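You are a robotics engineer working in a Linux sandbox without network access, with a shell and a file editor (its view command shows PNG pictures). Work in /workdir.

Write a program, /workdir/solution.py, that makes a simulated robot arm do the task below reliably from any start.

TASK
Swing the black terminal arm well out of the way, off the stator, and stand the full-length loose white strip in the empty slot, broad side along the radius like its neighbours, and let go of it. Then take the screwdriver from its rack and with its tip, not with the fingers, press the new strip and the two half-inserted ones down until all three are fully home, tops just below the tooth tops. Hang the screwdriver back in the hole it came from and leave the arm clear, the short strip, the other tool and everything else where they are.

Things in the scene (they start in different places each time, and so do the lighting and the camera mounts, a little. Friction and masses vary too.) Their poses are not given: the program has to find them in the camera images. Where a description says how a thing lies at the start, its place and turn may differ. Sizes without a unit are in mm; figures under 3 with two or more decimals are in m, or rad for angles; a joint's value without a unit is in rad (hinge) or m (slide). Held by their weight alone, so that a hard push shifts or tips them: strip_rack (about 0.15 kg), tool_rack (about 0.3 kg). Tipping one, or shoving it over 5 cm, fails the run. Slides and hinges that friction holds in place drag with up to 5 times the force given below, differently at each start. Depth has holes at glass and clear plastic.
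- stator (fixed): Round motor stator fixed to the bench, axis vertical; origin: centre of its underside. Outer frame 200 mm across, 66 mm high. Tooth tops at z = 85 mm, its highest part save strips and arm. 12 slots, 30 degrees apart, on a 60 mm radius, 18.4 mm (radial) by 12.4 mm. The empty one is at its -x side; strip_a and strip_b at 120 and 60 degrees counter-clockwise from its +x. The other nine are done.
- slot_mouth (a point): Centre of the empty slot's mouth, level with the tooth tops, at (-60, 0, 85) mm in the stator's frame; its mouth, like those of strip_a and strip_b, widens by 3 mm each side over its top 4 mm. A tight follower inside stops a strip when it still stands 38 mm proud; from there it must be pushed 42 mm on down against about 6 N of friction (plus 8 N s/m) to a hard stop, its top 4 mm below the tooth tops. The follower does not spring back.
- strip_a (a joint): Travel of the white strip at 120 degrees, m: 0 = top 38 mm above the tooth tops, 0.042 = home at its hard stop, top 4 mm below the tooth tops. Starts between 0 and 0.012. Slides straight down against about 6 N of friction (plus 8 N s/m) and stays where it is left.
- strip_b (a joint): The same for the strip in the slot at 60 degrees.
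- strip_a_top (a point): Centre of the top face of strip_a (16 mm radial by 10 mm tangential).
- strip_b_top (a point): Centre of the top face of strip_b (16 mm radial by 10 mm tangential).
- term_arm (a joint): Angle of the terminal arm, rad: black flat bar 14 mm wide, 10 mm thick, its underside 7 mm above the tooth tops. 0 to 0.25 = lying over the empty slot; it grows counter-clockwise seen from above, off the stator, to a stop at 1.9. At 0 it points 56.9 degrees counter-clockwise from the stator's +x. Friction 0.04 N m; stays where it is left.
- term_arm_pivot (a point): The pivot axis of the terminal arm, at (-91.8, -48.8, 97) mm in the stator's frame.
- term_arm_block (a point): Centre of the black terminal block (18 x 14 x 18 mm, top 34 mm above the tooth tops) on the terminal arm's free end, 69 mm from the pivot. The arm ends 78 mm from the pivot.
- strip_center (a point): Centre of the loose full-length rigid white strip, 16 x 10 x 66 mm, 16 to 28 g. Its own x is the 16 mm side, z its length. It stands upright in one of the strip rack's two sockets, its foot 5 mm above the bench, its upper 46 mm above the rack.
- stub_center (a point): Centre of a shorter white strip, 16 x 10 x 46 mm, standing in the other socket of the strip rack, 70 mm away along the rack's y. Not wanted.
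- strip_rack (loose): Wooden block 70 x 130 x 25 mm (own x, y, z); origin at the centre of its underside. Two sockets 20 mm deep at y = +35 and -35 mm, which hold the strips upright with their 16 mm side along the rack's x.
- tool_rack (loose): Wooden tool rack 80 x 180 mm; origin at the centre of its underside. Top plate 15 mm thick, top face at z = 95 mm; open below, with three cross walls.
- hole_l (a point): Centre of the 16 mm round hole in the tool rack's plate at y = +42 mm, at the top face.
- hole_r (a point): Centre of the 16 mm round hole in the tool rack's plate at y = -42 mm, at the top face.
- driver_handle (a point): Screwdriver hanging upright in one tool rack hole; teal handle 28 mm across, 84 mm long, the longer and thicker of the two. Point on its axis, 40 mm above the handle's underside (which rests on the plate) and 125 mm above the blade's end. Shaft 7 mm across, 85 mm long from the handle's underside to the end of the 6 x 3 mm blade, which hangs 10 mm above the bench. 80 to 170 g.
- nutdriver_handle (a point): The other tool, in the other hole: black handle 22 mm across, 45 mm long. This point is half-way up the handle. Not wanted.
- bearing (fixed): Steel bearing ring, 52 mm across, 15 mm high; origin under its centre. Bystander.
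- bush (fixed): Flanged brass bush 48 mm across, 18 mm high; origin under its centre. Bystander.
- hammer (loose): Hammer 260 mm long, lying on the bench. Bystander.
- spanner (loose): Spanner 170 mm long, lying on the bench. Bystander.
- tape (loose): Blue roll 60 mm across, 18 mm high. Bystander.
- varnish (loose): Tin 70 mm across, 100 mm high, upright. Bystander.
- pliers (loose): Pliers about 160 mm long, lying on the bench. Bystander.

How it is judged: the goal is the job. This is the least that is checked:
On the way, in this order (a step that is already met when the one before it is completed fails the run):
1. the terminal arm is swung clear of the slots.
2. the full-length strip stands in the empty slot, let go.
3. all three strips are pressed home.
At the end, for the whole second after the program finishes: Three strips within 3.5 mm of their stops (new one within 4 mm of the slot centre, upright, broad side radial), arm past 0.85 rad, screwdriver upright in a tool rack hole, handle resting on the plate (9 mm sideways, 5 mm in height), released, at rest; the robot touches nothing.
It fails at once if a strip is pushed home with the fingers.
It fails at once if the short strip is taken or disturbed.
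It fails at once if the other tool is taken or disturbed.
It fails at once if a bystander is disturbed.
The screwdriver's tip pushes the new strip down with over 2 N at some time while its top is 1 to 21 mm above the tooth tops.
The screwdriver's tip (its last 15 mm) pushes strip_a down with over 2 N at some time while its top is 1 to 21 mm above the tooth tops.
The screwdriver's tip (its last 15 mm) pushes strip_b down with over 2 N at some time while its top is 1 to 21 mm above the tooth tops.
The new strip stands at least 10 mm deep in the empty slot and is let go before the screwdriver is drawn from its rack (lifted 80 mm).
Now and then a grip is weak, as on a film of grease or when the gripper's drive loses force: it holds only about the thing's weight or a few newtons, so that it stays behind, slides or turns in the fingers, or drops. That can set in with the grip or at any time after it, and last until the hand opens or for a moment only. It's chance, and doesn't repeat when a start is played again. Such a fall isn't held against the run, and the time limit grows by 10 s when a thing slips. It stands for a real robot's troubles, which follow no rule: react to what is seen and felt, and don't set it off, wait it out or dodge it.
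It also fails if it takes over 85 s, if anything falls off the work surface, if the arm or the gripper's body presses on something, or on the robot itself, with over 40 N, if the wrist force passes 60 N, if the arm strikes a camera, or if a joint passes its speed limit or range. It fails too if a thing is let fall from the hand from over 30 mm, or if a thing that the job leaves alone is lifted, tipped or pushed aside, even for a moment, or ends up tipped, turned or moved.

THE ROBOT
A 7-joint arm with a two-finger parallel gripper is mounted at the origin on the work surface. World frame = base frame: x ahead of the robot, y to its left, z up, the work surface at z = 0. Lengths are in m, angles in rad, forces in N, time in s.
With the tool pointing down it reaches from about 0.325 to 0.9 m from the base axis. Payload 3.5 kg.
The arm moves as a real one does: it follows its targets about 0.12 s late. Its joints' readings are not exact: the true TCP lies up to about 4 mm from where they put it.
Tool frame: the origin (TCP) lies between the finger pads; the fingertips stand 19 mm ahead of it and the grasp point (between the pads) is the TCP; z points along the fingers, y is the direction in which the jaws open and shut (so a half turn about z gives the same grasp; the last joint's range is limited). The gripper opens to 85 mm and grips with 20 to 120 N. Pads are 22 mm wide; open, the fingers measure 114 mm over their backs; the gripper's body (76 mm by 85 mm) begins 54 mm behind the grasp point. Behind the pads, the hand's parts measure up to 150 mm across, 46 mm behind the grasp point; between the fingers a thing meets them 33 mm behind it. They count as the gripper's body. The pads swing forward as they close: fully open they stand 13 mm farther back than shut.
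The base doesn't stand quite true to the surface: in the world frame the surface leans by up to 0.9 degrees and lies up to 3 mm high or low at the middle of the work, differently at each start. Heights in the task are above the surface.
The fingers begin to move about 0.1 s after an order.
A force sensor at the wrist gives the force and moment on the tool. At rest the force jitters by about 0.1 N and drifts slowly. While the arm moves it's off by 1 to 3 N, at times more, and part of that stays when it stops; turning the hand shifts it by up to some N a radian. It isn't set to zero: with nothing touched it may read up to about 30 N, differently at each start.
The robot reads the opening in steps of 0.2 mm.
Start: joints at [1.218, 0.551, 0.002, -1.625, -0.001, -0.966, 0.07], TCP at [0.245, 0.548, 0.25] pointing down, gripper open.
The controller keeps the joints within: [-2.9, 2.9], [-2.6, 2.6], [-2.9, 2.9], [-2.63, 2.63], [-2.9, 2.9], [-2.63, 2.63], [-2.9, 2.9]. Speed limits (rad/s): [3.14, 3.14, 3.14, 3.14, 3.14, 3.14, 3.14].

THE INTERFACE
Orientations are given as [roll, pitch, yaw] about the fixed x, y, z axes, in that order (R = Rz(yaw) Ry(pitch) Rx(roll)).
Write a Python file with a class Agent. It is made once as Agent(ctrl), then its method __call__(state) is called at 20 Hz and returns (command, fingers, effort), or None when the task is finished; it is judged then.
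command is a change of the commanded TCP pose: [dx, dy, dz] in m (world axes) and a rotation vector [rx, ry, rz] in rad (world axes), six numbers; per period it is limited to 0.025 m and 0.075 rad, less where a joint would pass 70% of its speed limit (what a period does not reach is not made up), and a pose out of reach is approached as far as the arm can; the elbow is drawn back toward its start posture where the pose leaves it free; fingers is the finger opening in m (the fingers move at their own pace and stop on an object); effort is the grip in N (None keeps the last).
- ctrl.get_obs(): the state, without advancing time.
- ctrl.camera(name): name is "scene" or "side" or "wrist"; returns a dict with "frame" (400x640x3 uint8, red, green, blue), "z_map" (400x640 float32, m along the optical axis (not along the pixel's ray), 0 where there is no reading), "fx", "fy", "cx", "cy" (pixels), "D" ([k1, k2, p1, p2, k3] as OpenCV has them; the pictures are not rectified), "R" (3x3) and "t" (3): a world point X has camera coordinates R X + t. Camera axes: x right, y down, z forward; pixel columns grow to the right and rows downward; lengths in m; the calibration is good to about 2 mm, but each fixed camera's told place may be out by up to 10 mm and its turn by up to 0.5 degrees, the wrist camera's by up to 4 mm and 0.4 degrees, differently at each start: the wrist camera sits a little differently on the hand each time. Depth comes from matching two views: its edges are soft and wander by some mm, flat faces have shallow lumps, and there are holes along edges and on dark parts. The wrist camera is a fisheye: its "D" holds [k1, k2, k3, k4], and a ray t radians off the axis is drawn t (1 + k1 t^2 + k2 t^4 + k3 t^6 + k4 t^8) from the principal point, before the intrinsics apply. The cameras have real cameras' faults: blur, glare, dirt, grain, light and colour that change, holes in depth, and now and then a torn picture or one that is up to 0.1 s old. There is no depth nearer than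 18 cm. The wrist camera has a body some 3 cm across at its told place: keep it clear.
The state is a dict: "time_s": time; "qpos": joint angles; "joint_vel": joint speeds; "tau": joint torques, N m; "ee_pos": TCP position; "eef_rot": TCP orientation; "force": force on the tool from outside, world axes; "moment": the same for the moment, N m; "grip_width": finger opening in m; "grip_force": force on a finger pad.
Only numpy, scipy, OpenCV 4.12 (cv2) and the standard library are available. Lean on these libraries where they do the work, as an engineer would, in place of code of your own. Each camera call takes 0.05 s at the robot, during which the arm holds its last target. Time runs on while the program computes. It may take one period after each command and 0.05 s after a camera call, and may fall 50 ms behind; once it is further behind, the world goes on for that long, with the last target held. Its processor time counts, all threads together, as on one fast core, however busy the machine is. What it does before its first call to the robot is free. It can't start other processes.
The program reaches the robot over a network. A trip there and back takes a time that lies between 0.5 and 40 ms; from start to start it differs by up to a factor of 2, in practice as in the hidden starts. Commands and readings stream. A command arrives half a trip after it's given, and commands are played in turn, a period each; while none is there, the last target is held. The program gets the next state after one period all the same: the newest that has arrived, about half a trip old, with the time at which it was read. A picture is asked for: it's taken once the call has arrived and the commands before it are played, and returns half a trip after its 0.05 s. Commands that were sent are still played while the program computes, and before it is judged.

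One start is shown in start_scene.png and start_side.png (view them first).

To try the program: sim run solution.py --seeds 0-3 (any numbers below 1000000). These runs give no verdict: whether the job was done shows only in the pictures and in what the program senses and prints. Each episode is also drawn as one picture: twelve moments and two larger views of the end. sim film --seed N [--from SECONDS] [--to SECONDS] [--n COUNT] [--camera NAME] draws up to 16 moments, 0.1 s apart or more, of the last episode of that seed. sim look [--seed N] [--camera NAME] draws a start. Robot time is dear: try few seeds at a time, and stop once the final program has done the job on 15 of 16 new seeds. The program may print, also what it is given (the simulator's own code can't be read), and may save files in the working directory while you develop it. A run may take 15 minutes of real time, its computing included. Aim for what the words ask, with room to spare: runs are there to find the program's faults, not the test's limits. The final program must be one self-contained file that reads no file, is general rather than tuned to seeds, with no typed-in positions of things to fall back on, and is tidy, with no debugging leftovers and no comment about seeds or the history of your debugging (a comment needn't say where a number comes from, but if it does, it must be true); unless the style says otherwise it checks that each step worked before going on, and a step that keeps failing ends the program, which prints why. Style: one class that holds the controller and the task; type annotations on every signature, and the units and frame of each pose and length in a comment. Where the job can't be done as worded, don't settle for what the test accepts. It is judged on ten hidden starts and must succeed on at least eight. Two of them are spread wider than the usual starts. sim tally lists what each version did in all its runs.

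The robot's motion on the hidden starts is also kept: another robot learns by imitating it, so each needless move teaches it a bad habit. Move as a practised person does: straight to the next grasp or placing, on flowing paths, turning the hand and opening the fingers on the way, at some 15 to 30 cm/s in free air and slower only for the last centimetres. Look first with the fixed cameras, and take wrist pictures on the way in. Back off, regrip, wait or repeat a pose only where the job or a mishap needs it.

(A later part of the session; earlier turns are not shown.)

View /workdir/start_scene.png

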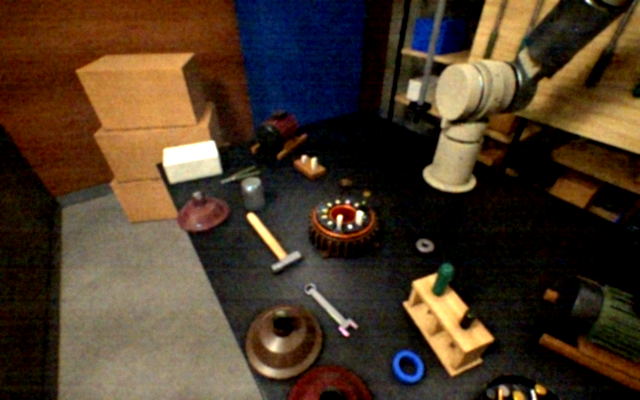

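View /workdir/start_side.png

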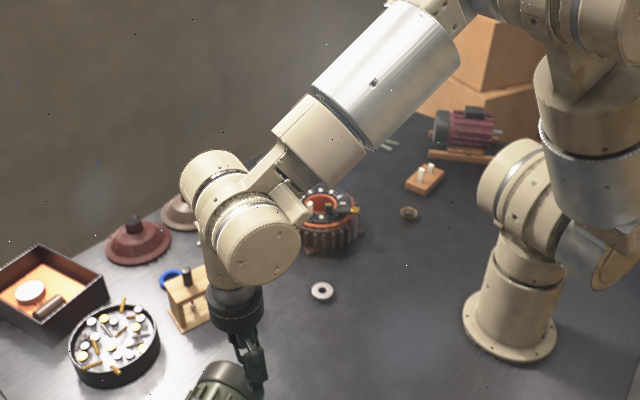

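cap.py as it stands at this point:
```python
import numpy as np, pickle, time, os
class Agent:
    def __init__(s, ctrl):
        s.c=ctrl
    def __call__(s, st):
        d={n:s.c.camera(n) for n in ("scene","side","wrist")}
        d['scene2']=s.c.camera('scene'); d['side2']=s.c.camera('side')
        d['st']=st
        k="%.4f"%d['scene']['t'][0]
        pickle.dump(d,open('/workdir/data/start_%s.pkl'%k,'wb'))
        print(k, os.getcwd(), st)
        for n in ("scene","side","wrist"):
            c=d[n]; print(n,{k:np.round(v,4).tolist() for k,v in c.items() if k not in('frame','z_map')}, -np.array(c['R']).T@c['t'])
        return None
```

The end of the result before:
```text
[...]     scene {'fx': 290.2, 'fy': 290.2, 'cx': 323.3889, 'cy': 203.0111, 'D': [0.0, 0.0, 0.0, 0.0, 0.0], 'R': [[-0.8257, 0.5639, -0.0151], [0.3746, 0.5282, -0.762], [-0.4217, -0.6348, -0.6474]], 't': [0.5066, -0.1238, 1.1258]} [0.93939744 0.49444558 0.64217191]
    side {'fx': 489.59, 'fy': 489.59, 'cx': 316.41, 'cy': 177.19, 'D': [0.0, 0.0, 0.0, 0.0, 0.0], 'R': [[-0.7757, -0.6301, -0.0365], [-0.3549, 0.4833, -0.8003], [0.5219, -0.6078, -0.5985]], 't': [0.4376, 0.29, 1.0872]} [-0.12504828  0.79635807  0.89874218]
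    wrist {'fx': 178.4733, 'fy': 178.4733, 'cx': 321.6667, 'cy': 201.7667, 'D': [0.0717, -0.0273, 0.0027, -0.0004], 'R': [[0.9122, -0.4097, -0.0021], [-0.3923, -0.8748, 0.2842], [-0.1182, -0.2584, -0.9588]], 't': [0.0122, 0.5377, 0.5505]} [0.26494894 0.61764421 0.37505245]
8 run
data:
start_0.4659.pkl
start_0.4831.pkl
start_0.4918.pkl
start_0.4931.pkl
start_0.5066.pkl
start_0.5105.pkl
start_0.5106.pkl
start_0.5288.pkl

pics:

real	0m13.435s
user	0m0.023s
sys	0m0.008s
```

```bash
cd /workdir; i=0; for k in 0.4918 0.4831 0.5105 0.5106 0.4659 0.5288 0.4931 0.5066; do mv data/start_$k.pkl data/s$i.pkl; i=$((i+1)); done
cat > v.py <<'E'
import pickle,numpy as np,cv2
D=[pickle.load(open(f'data/s{i}.pkl','rb')) for i in range(8)]
for n in ('scene','side'):
    im=[d[n]['frame'][...,::-1] for d in D]
    cv2.imwrite(f'pics/{n}.png',np.vstack([np.hstack(im[i:i+2]) for i in range(0,8,2)]))
d=D[0]
rows=[]
for n in ('scene','side','wrist'):
    z=d[n]['z_map']; c=cv2.applyColorMap(np.uint8((z*600)%256),cv2.COLORMAP_TURBO); c[z==0]=0
    rows.append(np.hstack([d[n]['frame'][...,::-1],c]))
cv2.imwrite('pics/d.png',np.vstack(rows))
E
python3 v.py
```

View /workdir/pics/scene.png

View /workdir/pics/side.png

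View /workdir/pics/d.png

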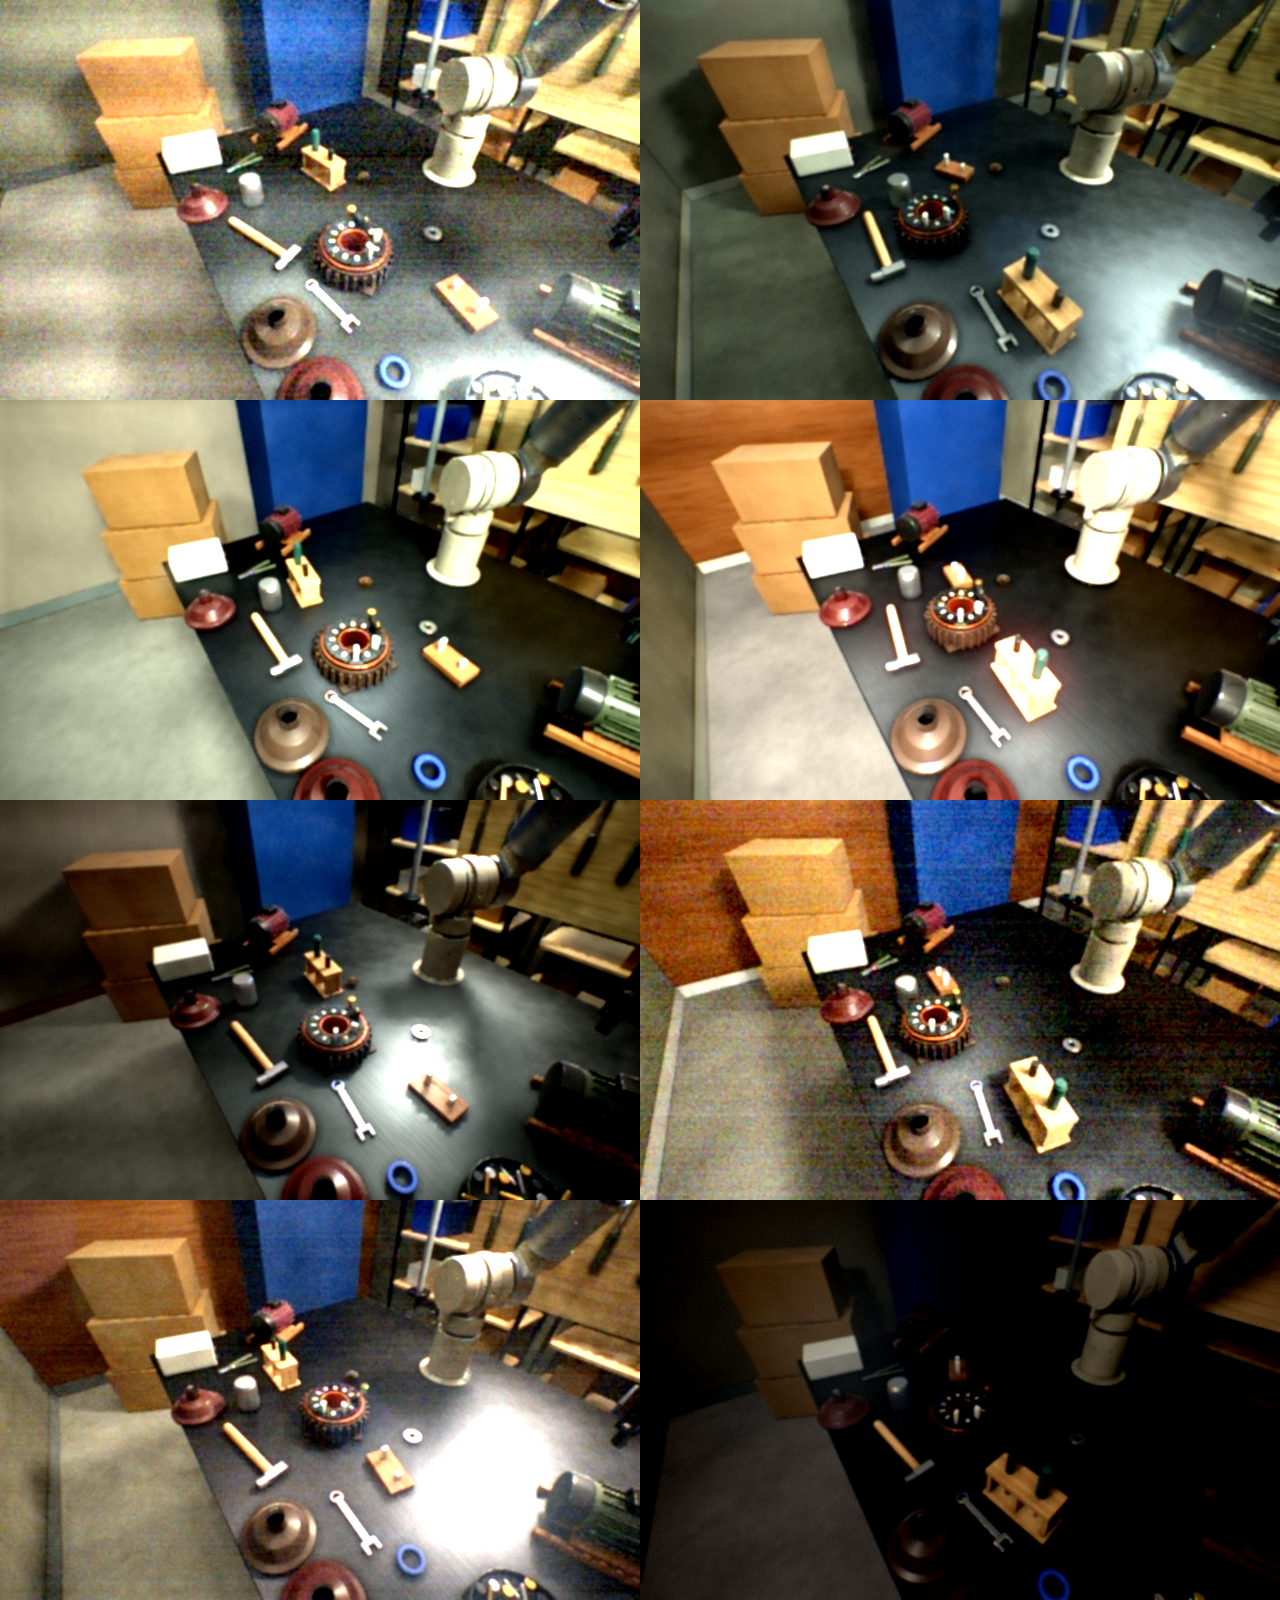

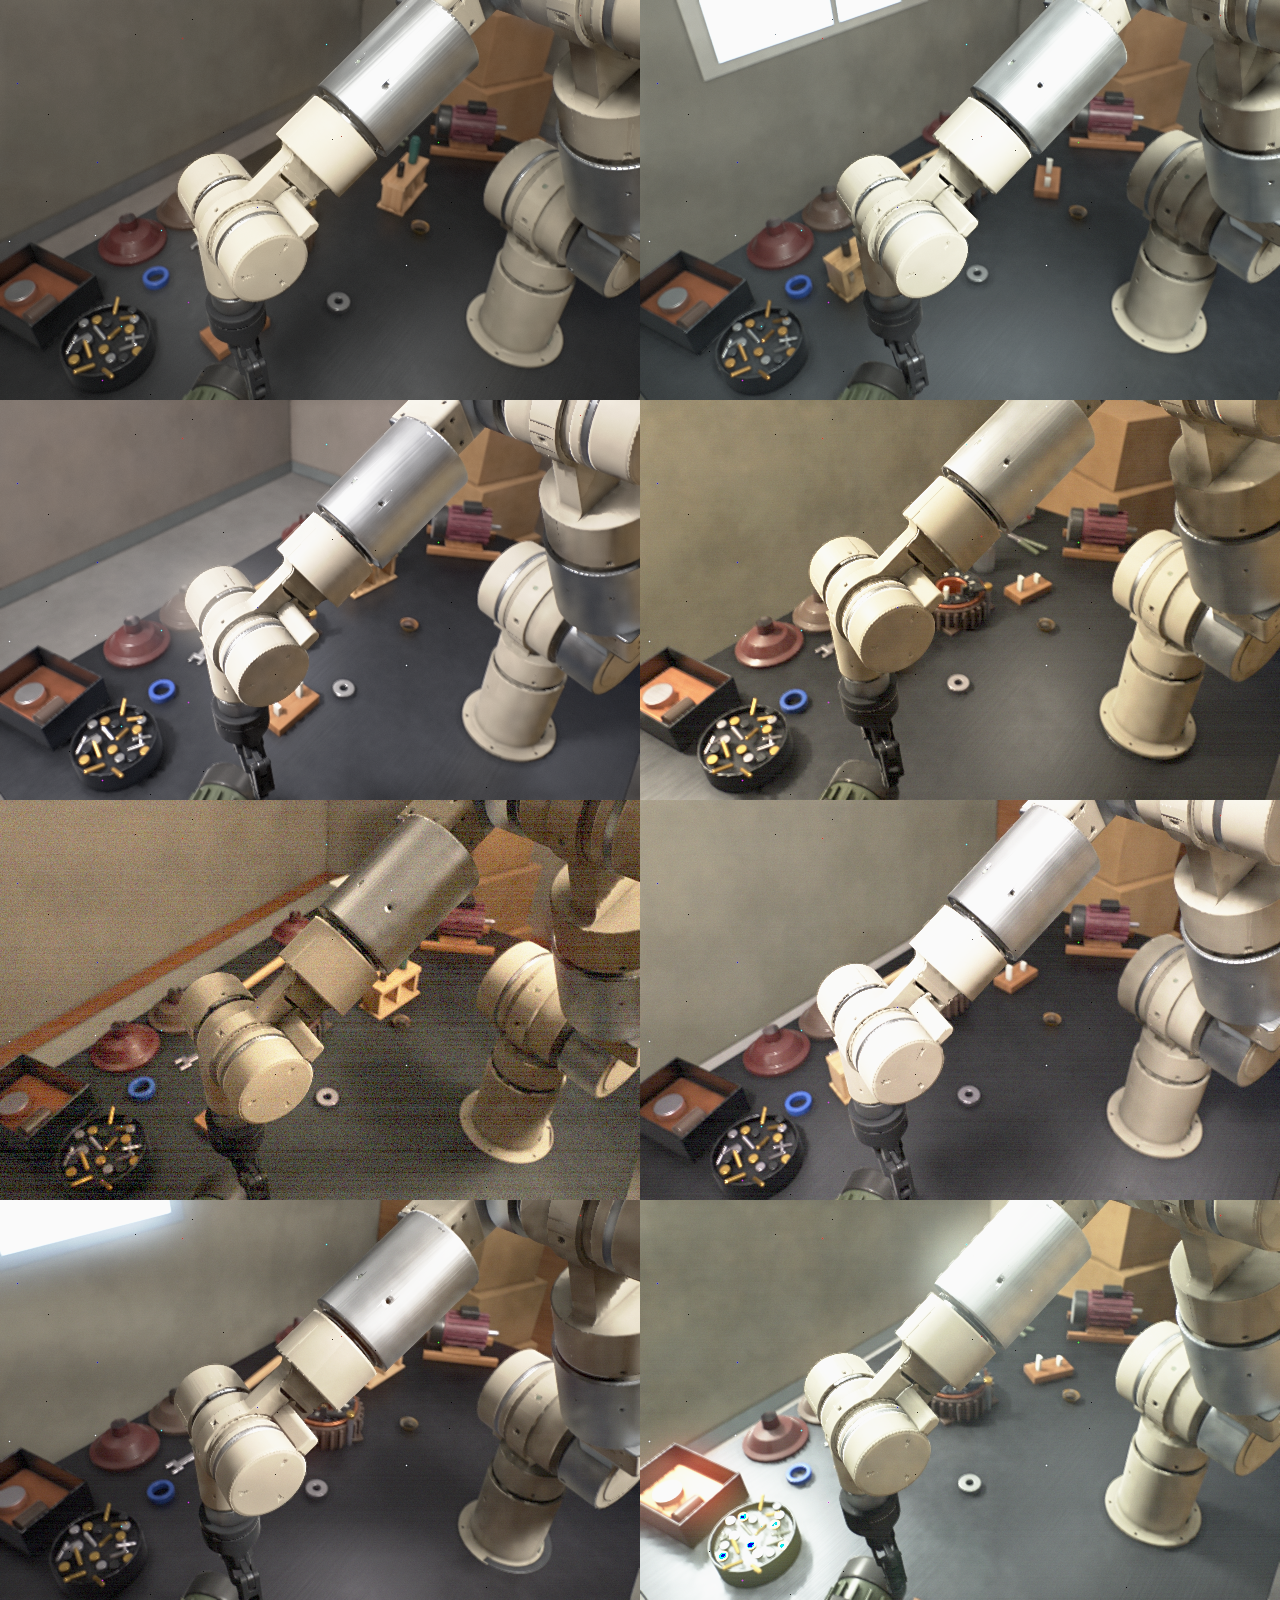

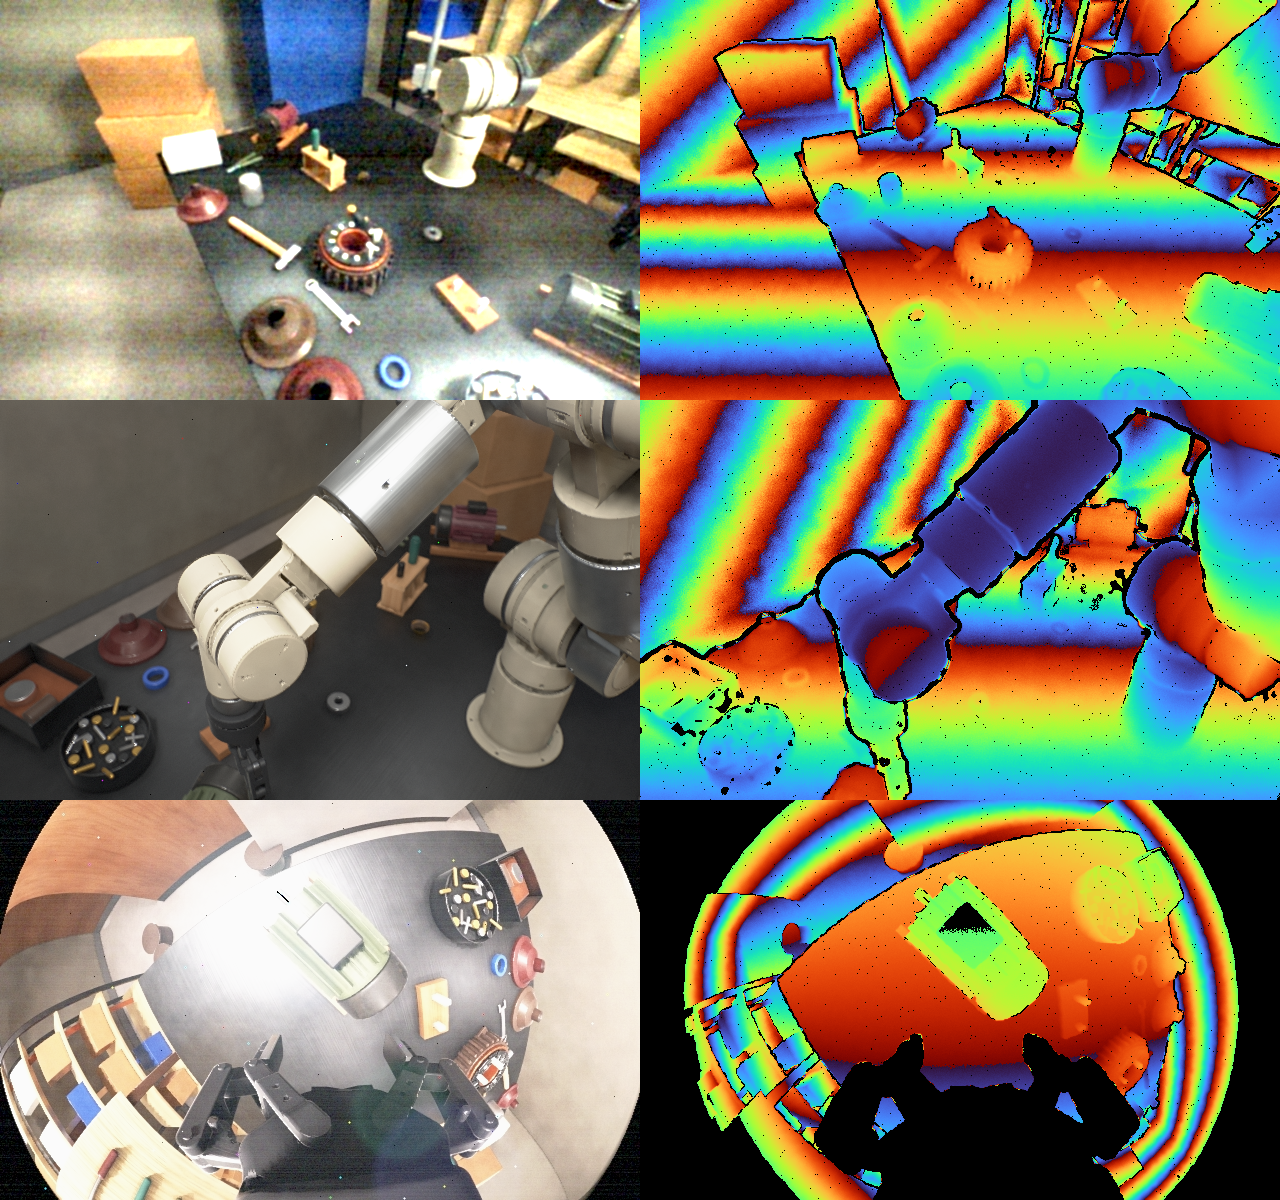

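```bash
cd /workdir; cat > u.py <<'E'
import pickle,numpy as np,cv2
from scipy.spatial.transform import Rotation as Rot
def rays(c):
    v,u=np.mgrid[:400,:640]
    x=(u-c['cx'])/c['fx']; y=(v-c['cy'])/c['fy']
    if len(c['D'])==4:
        k=c['D']; t=np.linspace(0,1.5,500); td=t*(1+k[0]*t**2+k[1]*t**4+k[2]*t**6+k[3]*t**8)
        r=np.hypot(x,y); s=np.tan(np.interp(r,td,t))/np.maximum(r,1e-9); x=x*s;y=y*s
    return np.dstack([x,y,np.ones_like(x)])
def cloud(c):
    P=rays(c)*c['z_map'][...,None]
    return (P-c['t'])@np.array(c['R'])
def proj(c,X):
    P=X@np.array(c['R']).T+c['t']
    if len(c['D'])==4:
        k=c['D']; r=np.hypot(P[...,0],P[...,1]); t=np.arctan2(r,P[...,2]); s=t*(1+k[0]*t**2+k[1]*t**4+k[2]*t**6+k[3]*t**8)/np.maximum(r,1e-9)
    else: s=1/P[...,2]
    return np.stack([P[...,0]*s*c['fx']+c['cx'],P[...,1]*s*c['fy']+c['cy']],-1)
def hmap(c,res=.002,x0=.2,x1=.9,y0=-.5,y1=.5):
    P=cloud(c)[c['z_map']>0]
    P=P[(P[:,0]>x0)&(P[:,0]<x1)&(P[:,1]>y0)&(P[:,1]<y1)&(P[:,2]<.22)&(P[:,2]>-.03)]
    H=np.full((int((x1-x0)/res)+1,int((y1-y0)/res)+1),-1.)
    np.maximum.at(H,(((P[:,0]-x0)/res).astype(int),((P[:,1]-y0)/res).astype(int)),P[:,2])
    return H
def col(H):
    c=cv2.applyColorMap(np.uint8(np.clip((H+.02)/.2,0,1)*255),cv2.COLORMAP_TURBO); c[H<-.5]=0; return c
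E
cat > v.py <<'E'
from u import *
D=[pickle.load(open(f'data/s{i}.pkl','rb')) for i in range(8)]
im=[cv2.resize(col(hmap(d['scene'],.005)),None,fx=3.5,fy=3.5,interpolation=0) for d in D]
cv2.imwrite('pics/d.png',np.vstack([np.hstack(im[i:i+2]) for i in range(0,8,2)]))
for d in D:
    c=d['wrist'];s=d['st'];R=Rot.from_euler('xyz',s['eef_rot']).as_matrix()
    print(R.T@(-np.array(c['R']).T@c['t']-s['ee_pos']), (R.T@np.array(c['R']).T).round(3).tolist(), c.keys())
E
python3 v.py
```

View /workdir/pics/d.png

```text
[ 0.0718695  -0.00952842 -0.12490949] [[-0.002, -0.959, -0.284], [1.0, -0.002, -0.001], [0.0, -0.284, 0.959]] dict_keys(['frame', 'z_map', 'fx', 'fy', 'cx', 'cy', 'D', 'R', 't'])
[ 0.07187137 -0.00955911 -0.12492363] [[-0.002, -0.959, -0.284], [1.0, -0.002, -0.001], [0.0, -0.284, 0.959]] dict_keys(['frame', 'z_map', 'fx', 'fy', 'cx', 'cy', 'D', 'R', 't'])
[ 0.0718535  -0.00946979 -0.12492716] [[-0.002, -0.959, -0.284], [1.0, -0.002, -0.001], [0.0, -0.284, 0.959]] dict_keys(['frame', 'z_map', 'fx', 'fy', 'cx', 'cy', 'D', 'R', 't'])
[ 0.07186762 -0.00957326 -0.12491652] [[-0.002, -0.959, -0.284], [1.0, -0.002, -0.001], [0.0, -0.284, 0.959]] dict_keys(['frame', 'z_map', 'fx', 'fy', 'cx', 'cy', 'D', 'R', 't'])
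[ 0.07187188 -0.00953246 -0.1249273 ] [[-0.002, -0.959, -0.284], [1.0, -0.002, -0.001], [0.0, -0.284, 0.959]] dict_keys(['frame', 'z_map', 'fx', 'fy', 'cx', 'cy', 'D', 'R', 't'])
[ 0.07189191 -0.00946662 -0.12494316] [[-0.002, -0.959, -0.284], [1.0, -0.002, -0.001], [0.0, -0.284, 0.959]] dict_keys(['frame', 'z_map', 'fx', 'fy', 'cx', 'cy', 'D', 'R', 't'])
[ 0.07187432 -0.00955841 -0.12491608] [[-0.002, -0.959, -0.284], [1.0, -0.002, -0.001], [0.0, -0.284, 0.959]] dict_keys(['frame', 'z_map', 'fx', 'fy', 'cx', 'cy', 'D', 'R', 't'])
[ 0.07189568 -0.00951225 -0.12495668] [[-0.002, -0.959, -0.284], [1.0, -0.002, -0.001], [0.0, -0.284, 0.959]] dict_keys(['frame', 'z_map', 'fx', 'fy', 'cx', 'cy', 'D', 'R', 't'])
```

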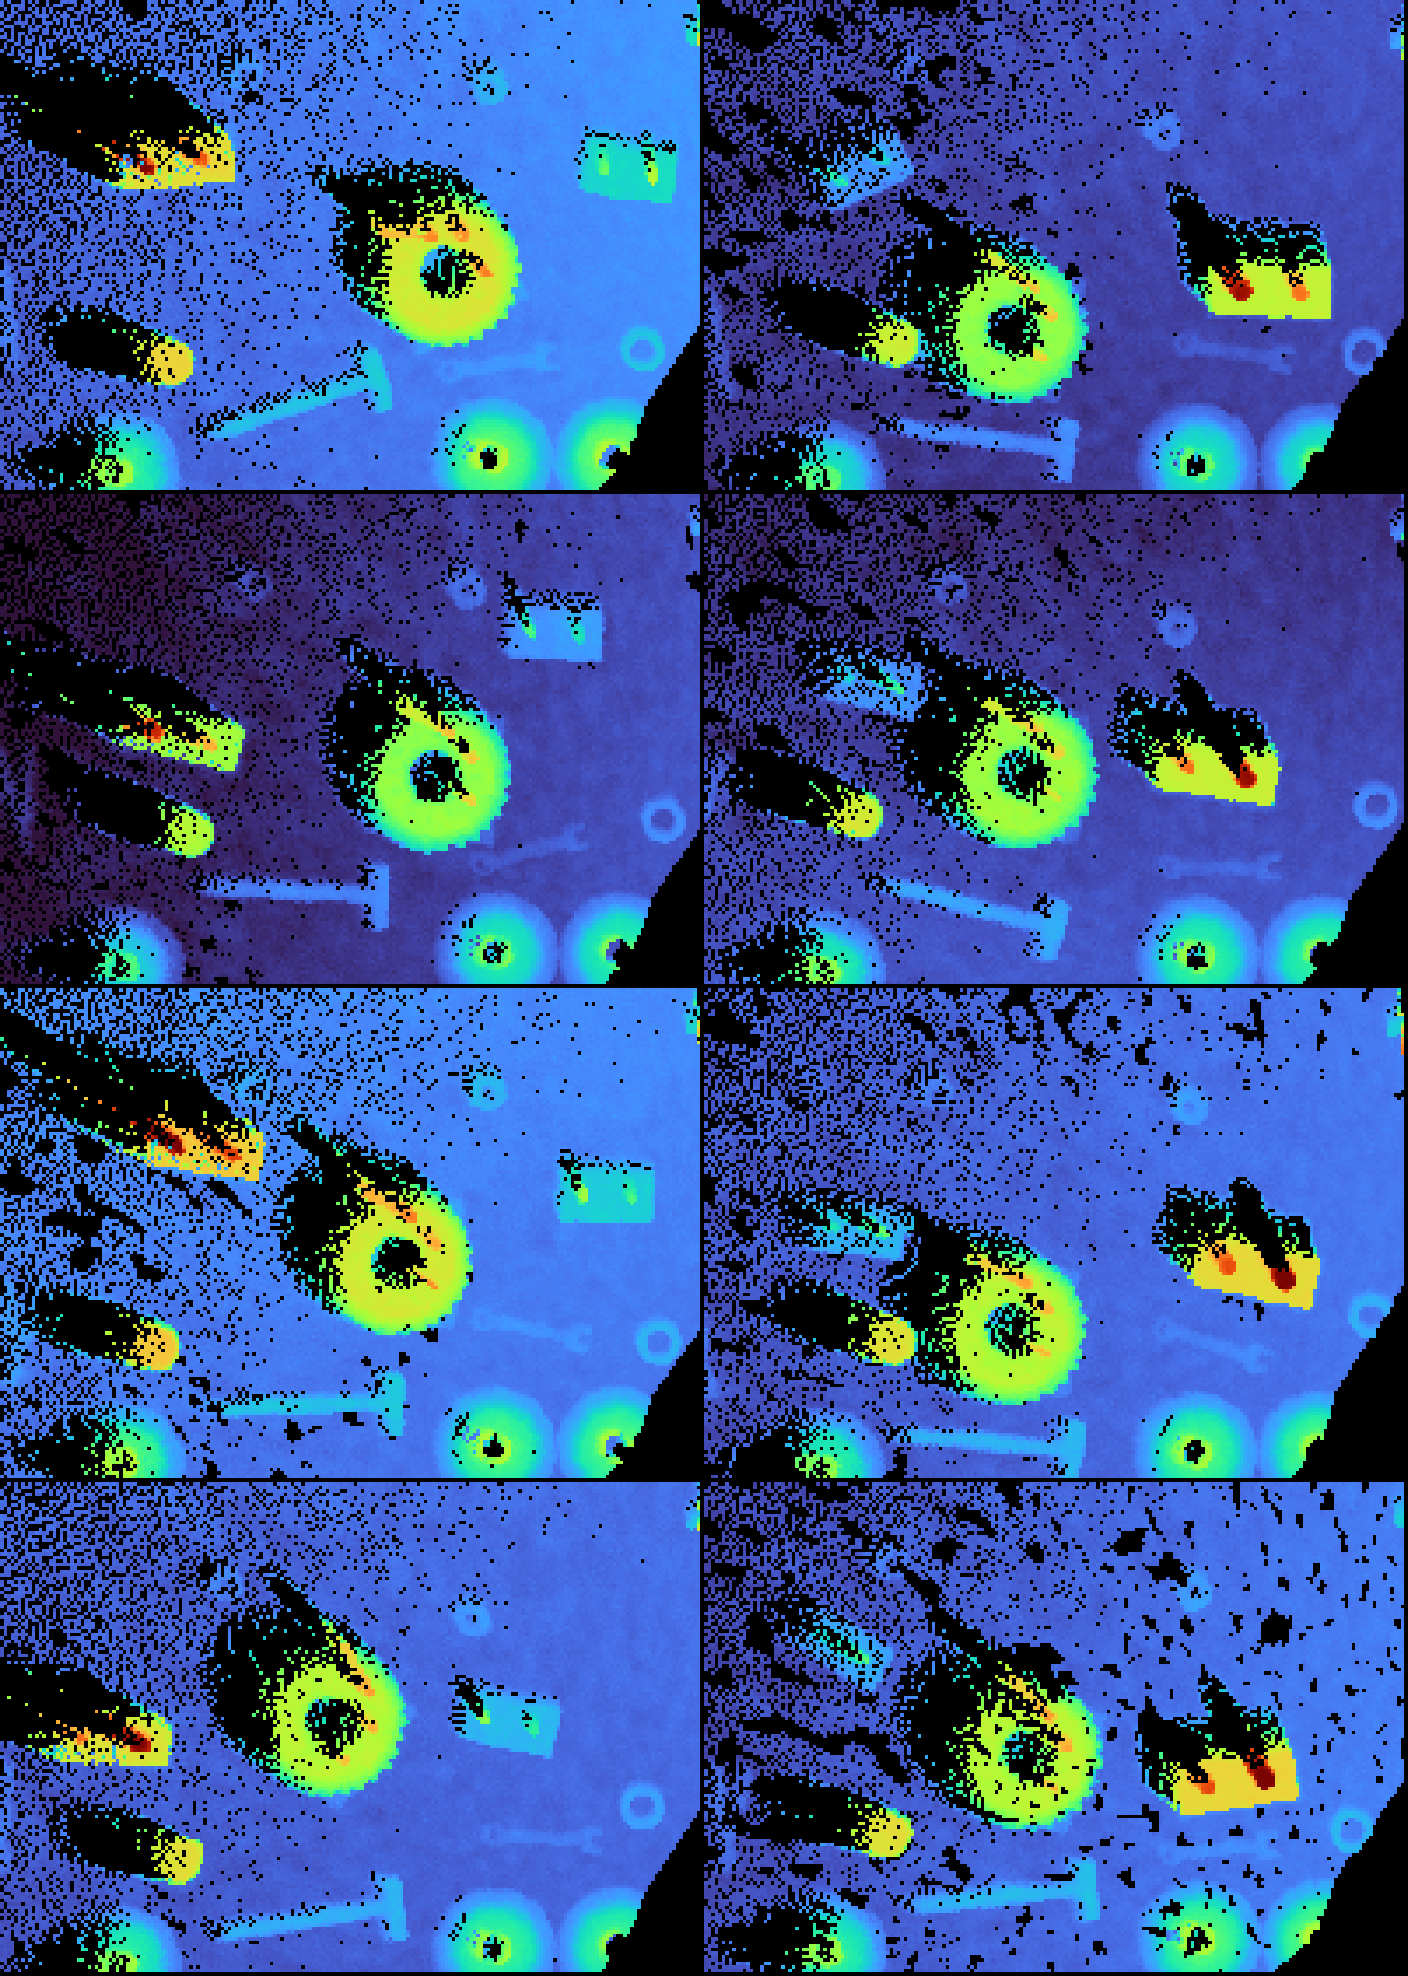

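```bash
cd /workdir; cat >> u.py <<'E'
CELL=.005; X0,Y0=.2,-.6; NX,NY=140,240
def bench(P):
    Q=P[(np.abs(P[:,2])<.04)][::7]
    A=np.c_[Q[:,:2],np.ones(len(Q))]; w=np.array([0,0,np.median(Q[:,2])])
    for tol in (.015,.008,.004,.003):
        m=np.abs(Q[:,2]-A@w)<tol; w=np.linalg.lstsq(A[m],Q[m,2],rcond=None)[0]
    return w
def relief(c):
    P=cloud(c)[c['z_map']>0]
    P=P[(P[:,0]>X0)&(P[:,0]<X0+NX*CELL)&(np.abs(P[:,1])<-Y0)&(P[:,2]<.21)&(P[:,2]>-.04)]
    w=bench(P); h=P[:,2]-P[:,:2]@w[:2]-w[2]
    H=np.full((NX,NY),-1,np.float32)
    np.maximum.at(H,(((P[:,0]-X0)/CELL).astype(int),((P[:,1]-Y0)/CELL).astype(int)),h)
    return np.where(H<-.5,cv2.morphologyEx(H,cv2.MORPH_CLOSE,np.ones((3,3))),H),w
g=np.mgrid[-26:27,-26:27]*CELL
def match(H,lo,hi,shapes):
    top=((H>lo)&(H<hi)).astype('f4'); low=((H>-.5)&(H<lo*.6)).astype('f4'); up=(H>lo).astype('f4')
    best=(-9,)
    for a,ins,out in shapes:
        s=cv2.filter2D(top-low,-1,ins/ins.sum(),borderType=0)-cv2.filter2D(up,-1,out/out.sum(),borderType=0)
        i=np.unravel_index(s.argmax(),s.shape)
        if s[i]>best[0]: best=(s[i],X0+(i[0]+.5)*CELL,Y0+(i[1]+.5)*CELL,a)
    return np.array(best)
def rects(a,b):
    for t in np.radians(np.arange(-90,90,10)):
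        d=np.maximum(np.abs(g[0]*np.cos(t)+g[1]*np.sin(t))-a/2,np.abs(-g[0]*np.sin(t)+g[1]*np.cos(t))-b/2)
        yield t,(d<0).astype('f4'),((d>.004)&(d<.02)).astype('f4')
def coarse(H):
    r=np.hypot(*g)
    return match(H,.055,.1,[(0,((r>.04)&(r<.098)).astype('f4'),((r<.025)|(r>.108)&(r<.125)).astype('f4'))]),match(H,.017,.034,rects(.07,.13)),match(H,.083,.108,rects(.08,.18))
E
cat > v.py <<'E'
from u import *
import time
np.set_printoptions(precision=3,suppress=True,linewidth=200)
D=[pickle.load(open(f'data/s{i}.pkl','rb')) for i in range(8)]
for d in D:
    t=time.process_time();H,w=relief(d['scene']); print(w,*coarse(H),time.process_time()-t)
E
python3 v.py
cat u.py > cap.py; cat >> cap.py <<'E'
class Agent:
    def __init__(s, ctrl):
        s.c=ctrl; s.g=s.run(); s.log=[]; s.tr=[]; s.f=.085
    def __call__(s, st):
        s.st=st; r=next(s.g,None); s.tr.append((st,s.p.copy(),s.R.as_rotvec())); return r
    def go(s,p,yaw,T):
        p0=s.p.copy();R0=s.R;dr=(Rot.from_euler('xyz',[np.pi,0,yaw])*R0.inv()).as_rotvec();n=int(T*20)
        for i in range(1,n+6):
            u=min(i/n,1);u=u*u*(3-2*u);q=p0+(np.array(p)-p0)*u;R=Rot.from_rotvec(dr*u)*R0
            c=np.r_[q-s.p,(R*s.R.inv()).as_rotvec()];s.p=q;s.R=R
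            yield c,s.f,40
    def snap(s,tag,n='wrist'):
        c=s.c.camera(n);c['tag']=tag;c['st']=s.c.get_obs();s.log.append(c);return c
    def run(s):
        s.p=s.st['ee_pos'].copy();s.R=Rot.from_euler('xyz',s.st['eef_rot'])
        c=s.snap('scene','scene');S,A,B=coarse(relief(c)[0]);s.f=0
        yield from s.go([S[1]-.04,S[2],.25],0,2.5);s.snap('hi');s.snap('side','side');s.snap('scene2','scene')
        yield from s.go([S[1]-.04,S[2],.17],0,.6);s.snap('lo')
        yield from s.go([S[1]-.04,S[2],.17],-.7,.9);s.snap('lo')
        yield from s.go([S[1]-.04,S[2],.17],.8,1.7);s.snap('lo')
        yield from s.go([S[1]-.12,S[2],.17],.8,.6);s.snap('lo');s.f=.04
        yield from s.go([A[1],A[2],.17],A[3],1.5);s.snap('strip')
        yield from s.go([A[1],A[2],.11],A[3],.5);s.snap('strip');s.f=.06
        yield from s.go([A[1],A[2],.27],A[3],.7)
        yield from s.go([B[1],B[2],.28],B[3],2.5);s.snap('tool')
        yield from s.go([B[1],B[2],.22],B[3],.5);s.snap('tool')
        pickle.dump((s.log,s.tr),open('/workdir/data/e_%.4f.pkl'%c['t'][0],'wb'))
E
```

```text
[-0.007  0.014  0.013] [0.861 0.588 0.133 0.   ] [ 0.802  0.443  0.398 -0.175] [ 0.521  0.427 -0.257  0.   ] 0.149947736
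[-0.011  0.003 -0.001] [ 0.855  0.667 -0.062  0.   ] [ 0.713  0.443 -0.272  0.524] [0.739 0.613 0.307 0.   ] 0.12670814800000008
[ 0.003  0.018 -0.013] [0.846 0.603 0.123 0.   ] [0.761 0.398 0.293 0.   ] [ 0.419  0.538 -0.242 -0.349] 0.12948172000000002
[ 0.018  0.001 -0.017] [ 0.9    0.598 -0.042  0.   ] [ 0.681  0.473 -0.252 -0.175] [ 0.666  0.593  0.228 -0.175] 0.13109535000000005
[-0.013 -0.002  0.018] [0.888 0.588 0.068 0.   ] [0.794 0.497 0.368 0.   ] [ 0.456  0.818 -0.598  1.396] 0.12747409899999984
[-0.004  0.009  0.006] [ 0.818  0.688 -0.062  0.   ] [ 0.623  0.548 -0.277 -0.175] [ 0.652  0.603  0.288 -0.175] 0.12797288799999995
[-0.007  0.003  0.006] [ 0.813  0.538 -0.027  0.   ] [ 0.825  0.542  0.228 -0.175] [ 0.418  0.568 -0.347  0.   ] 0.12757231000000013
[0.002 0.014 0.002] [ 0.833  0.588 -0.042  0.   ] [ 0.703  0.438 -0.302 -0.524] [0.668 0.627 0.258 0.175] 0.12614500799999995
```

```bash
cd /workdir; time sim run cap.py --seeds 0,3,7; cd data; mv e_0.4918.pkl e0.pkl; mv e_0.5106.pkl e3.pkl; mv e_0.5066.pkl e7.pkl; cd ..; cat > v.py <<'E'
from u import *
for i in (0,3,7):
    L,tr=pickle.load(open(f'data/e{i}.pkl','rb'))
    rows=[]
    for j in (1,4,8,9,11):
        c=L[j];H=cloud(c)[...,2];H[c['z_map']==0]=-1
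        rows.append(np.hstack([c['frame'][...,::-1],col(H)]))
    cv2.imwrite(f'pics/e{i}.png',np.vstack(rows))
E
python3 v.py
```

View /workdir/pics/e0.png

```text
seed 0: ran (16.89 s, 0.17 s of it while the program computed)
  peaks (forces smoothed over 0.04 s; joint_speed as a share of its limit): {'wrist_N': 1.85, 'joint_speed': 0.4}
seed 3: ran (16.79 s, 0.19 s of it while the program computed)
  peaks (forces smoothed over 0.04 s; joint_speed as a share of its limit): {'wrist_N': 1.76, 'joint_speed': 0.34}
seed 7: ran (16.92 s, 0.18 s of it while the program computed)
  peaks (forces smoothed over 0.04 s; joint_speed as a share of its limit): {'wrist_N': 1.77, 'joint_speed': 0.33}
seed 0 drawn, picture: /workdir/pics/film_11_0.png
seed 3 drawn, picture: /workdir/pics/film_11_3.png
seed 7 drawn, picture: /workdir/pics/film_11_7.png
3 run

real	0m22.801s
user	0m0.015s
sys	0m0.016s
```

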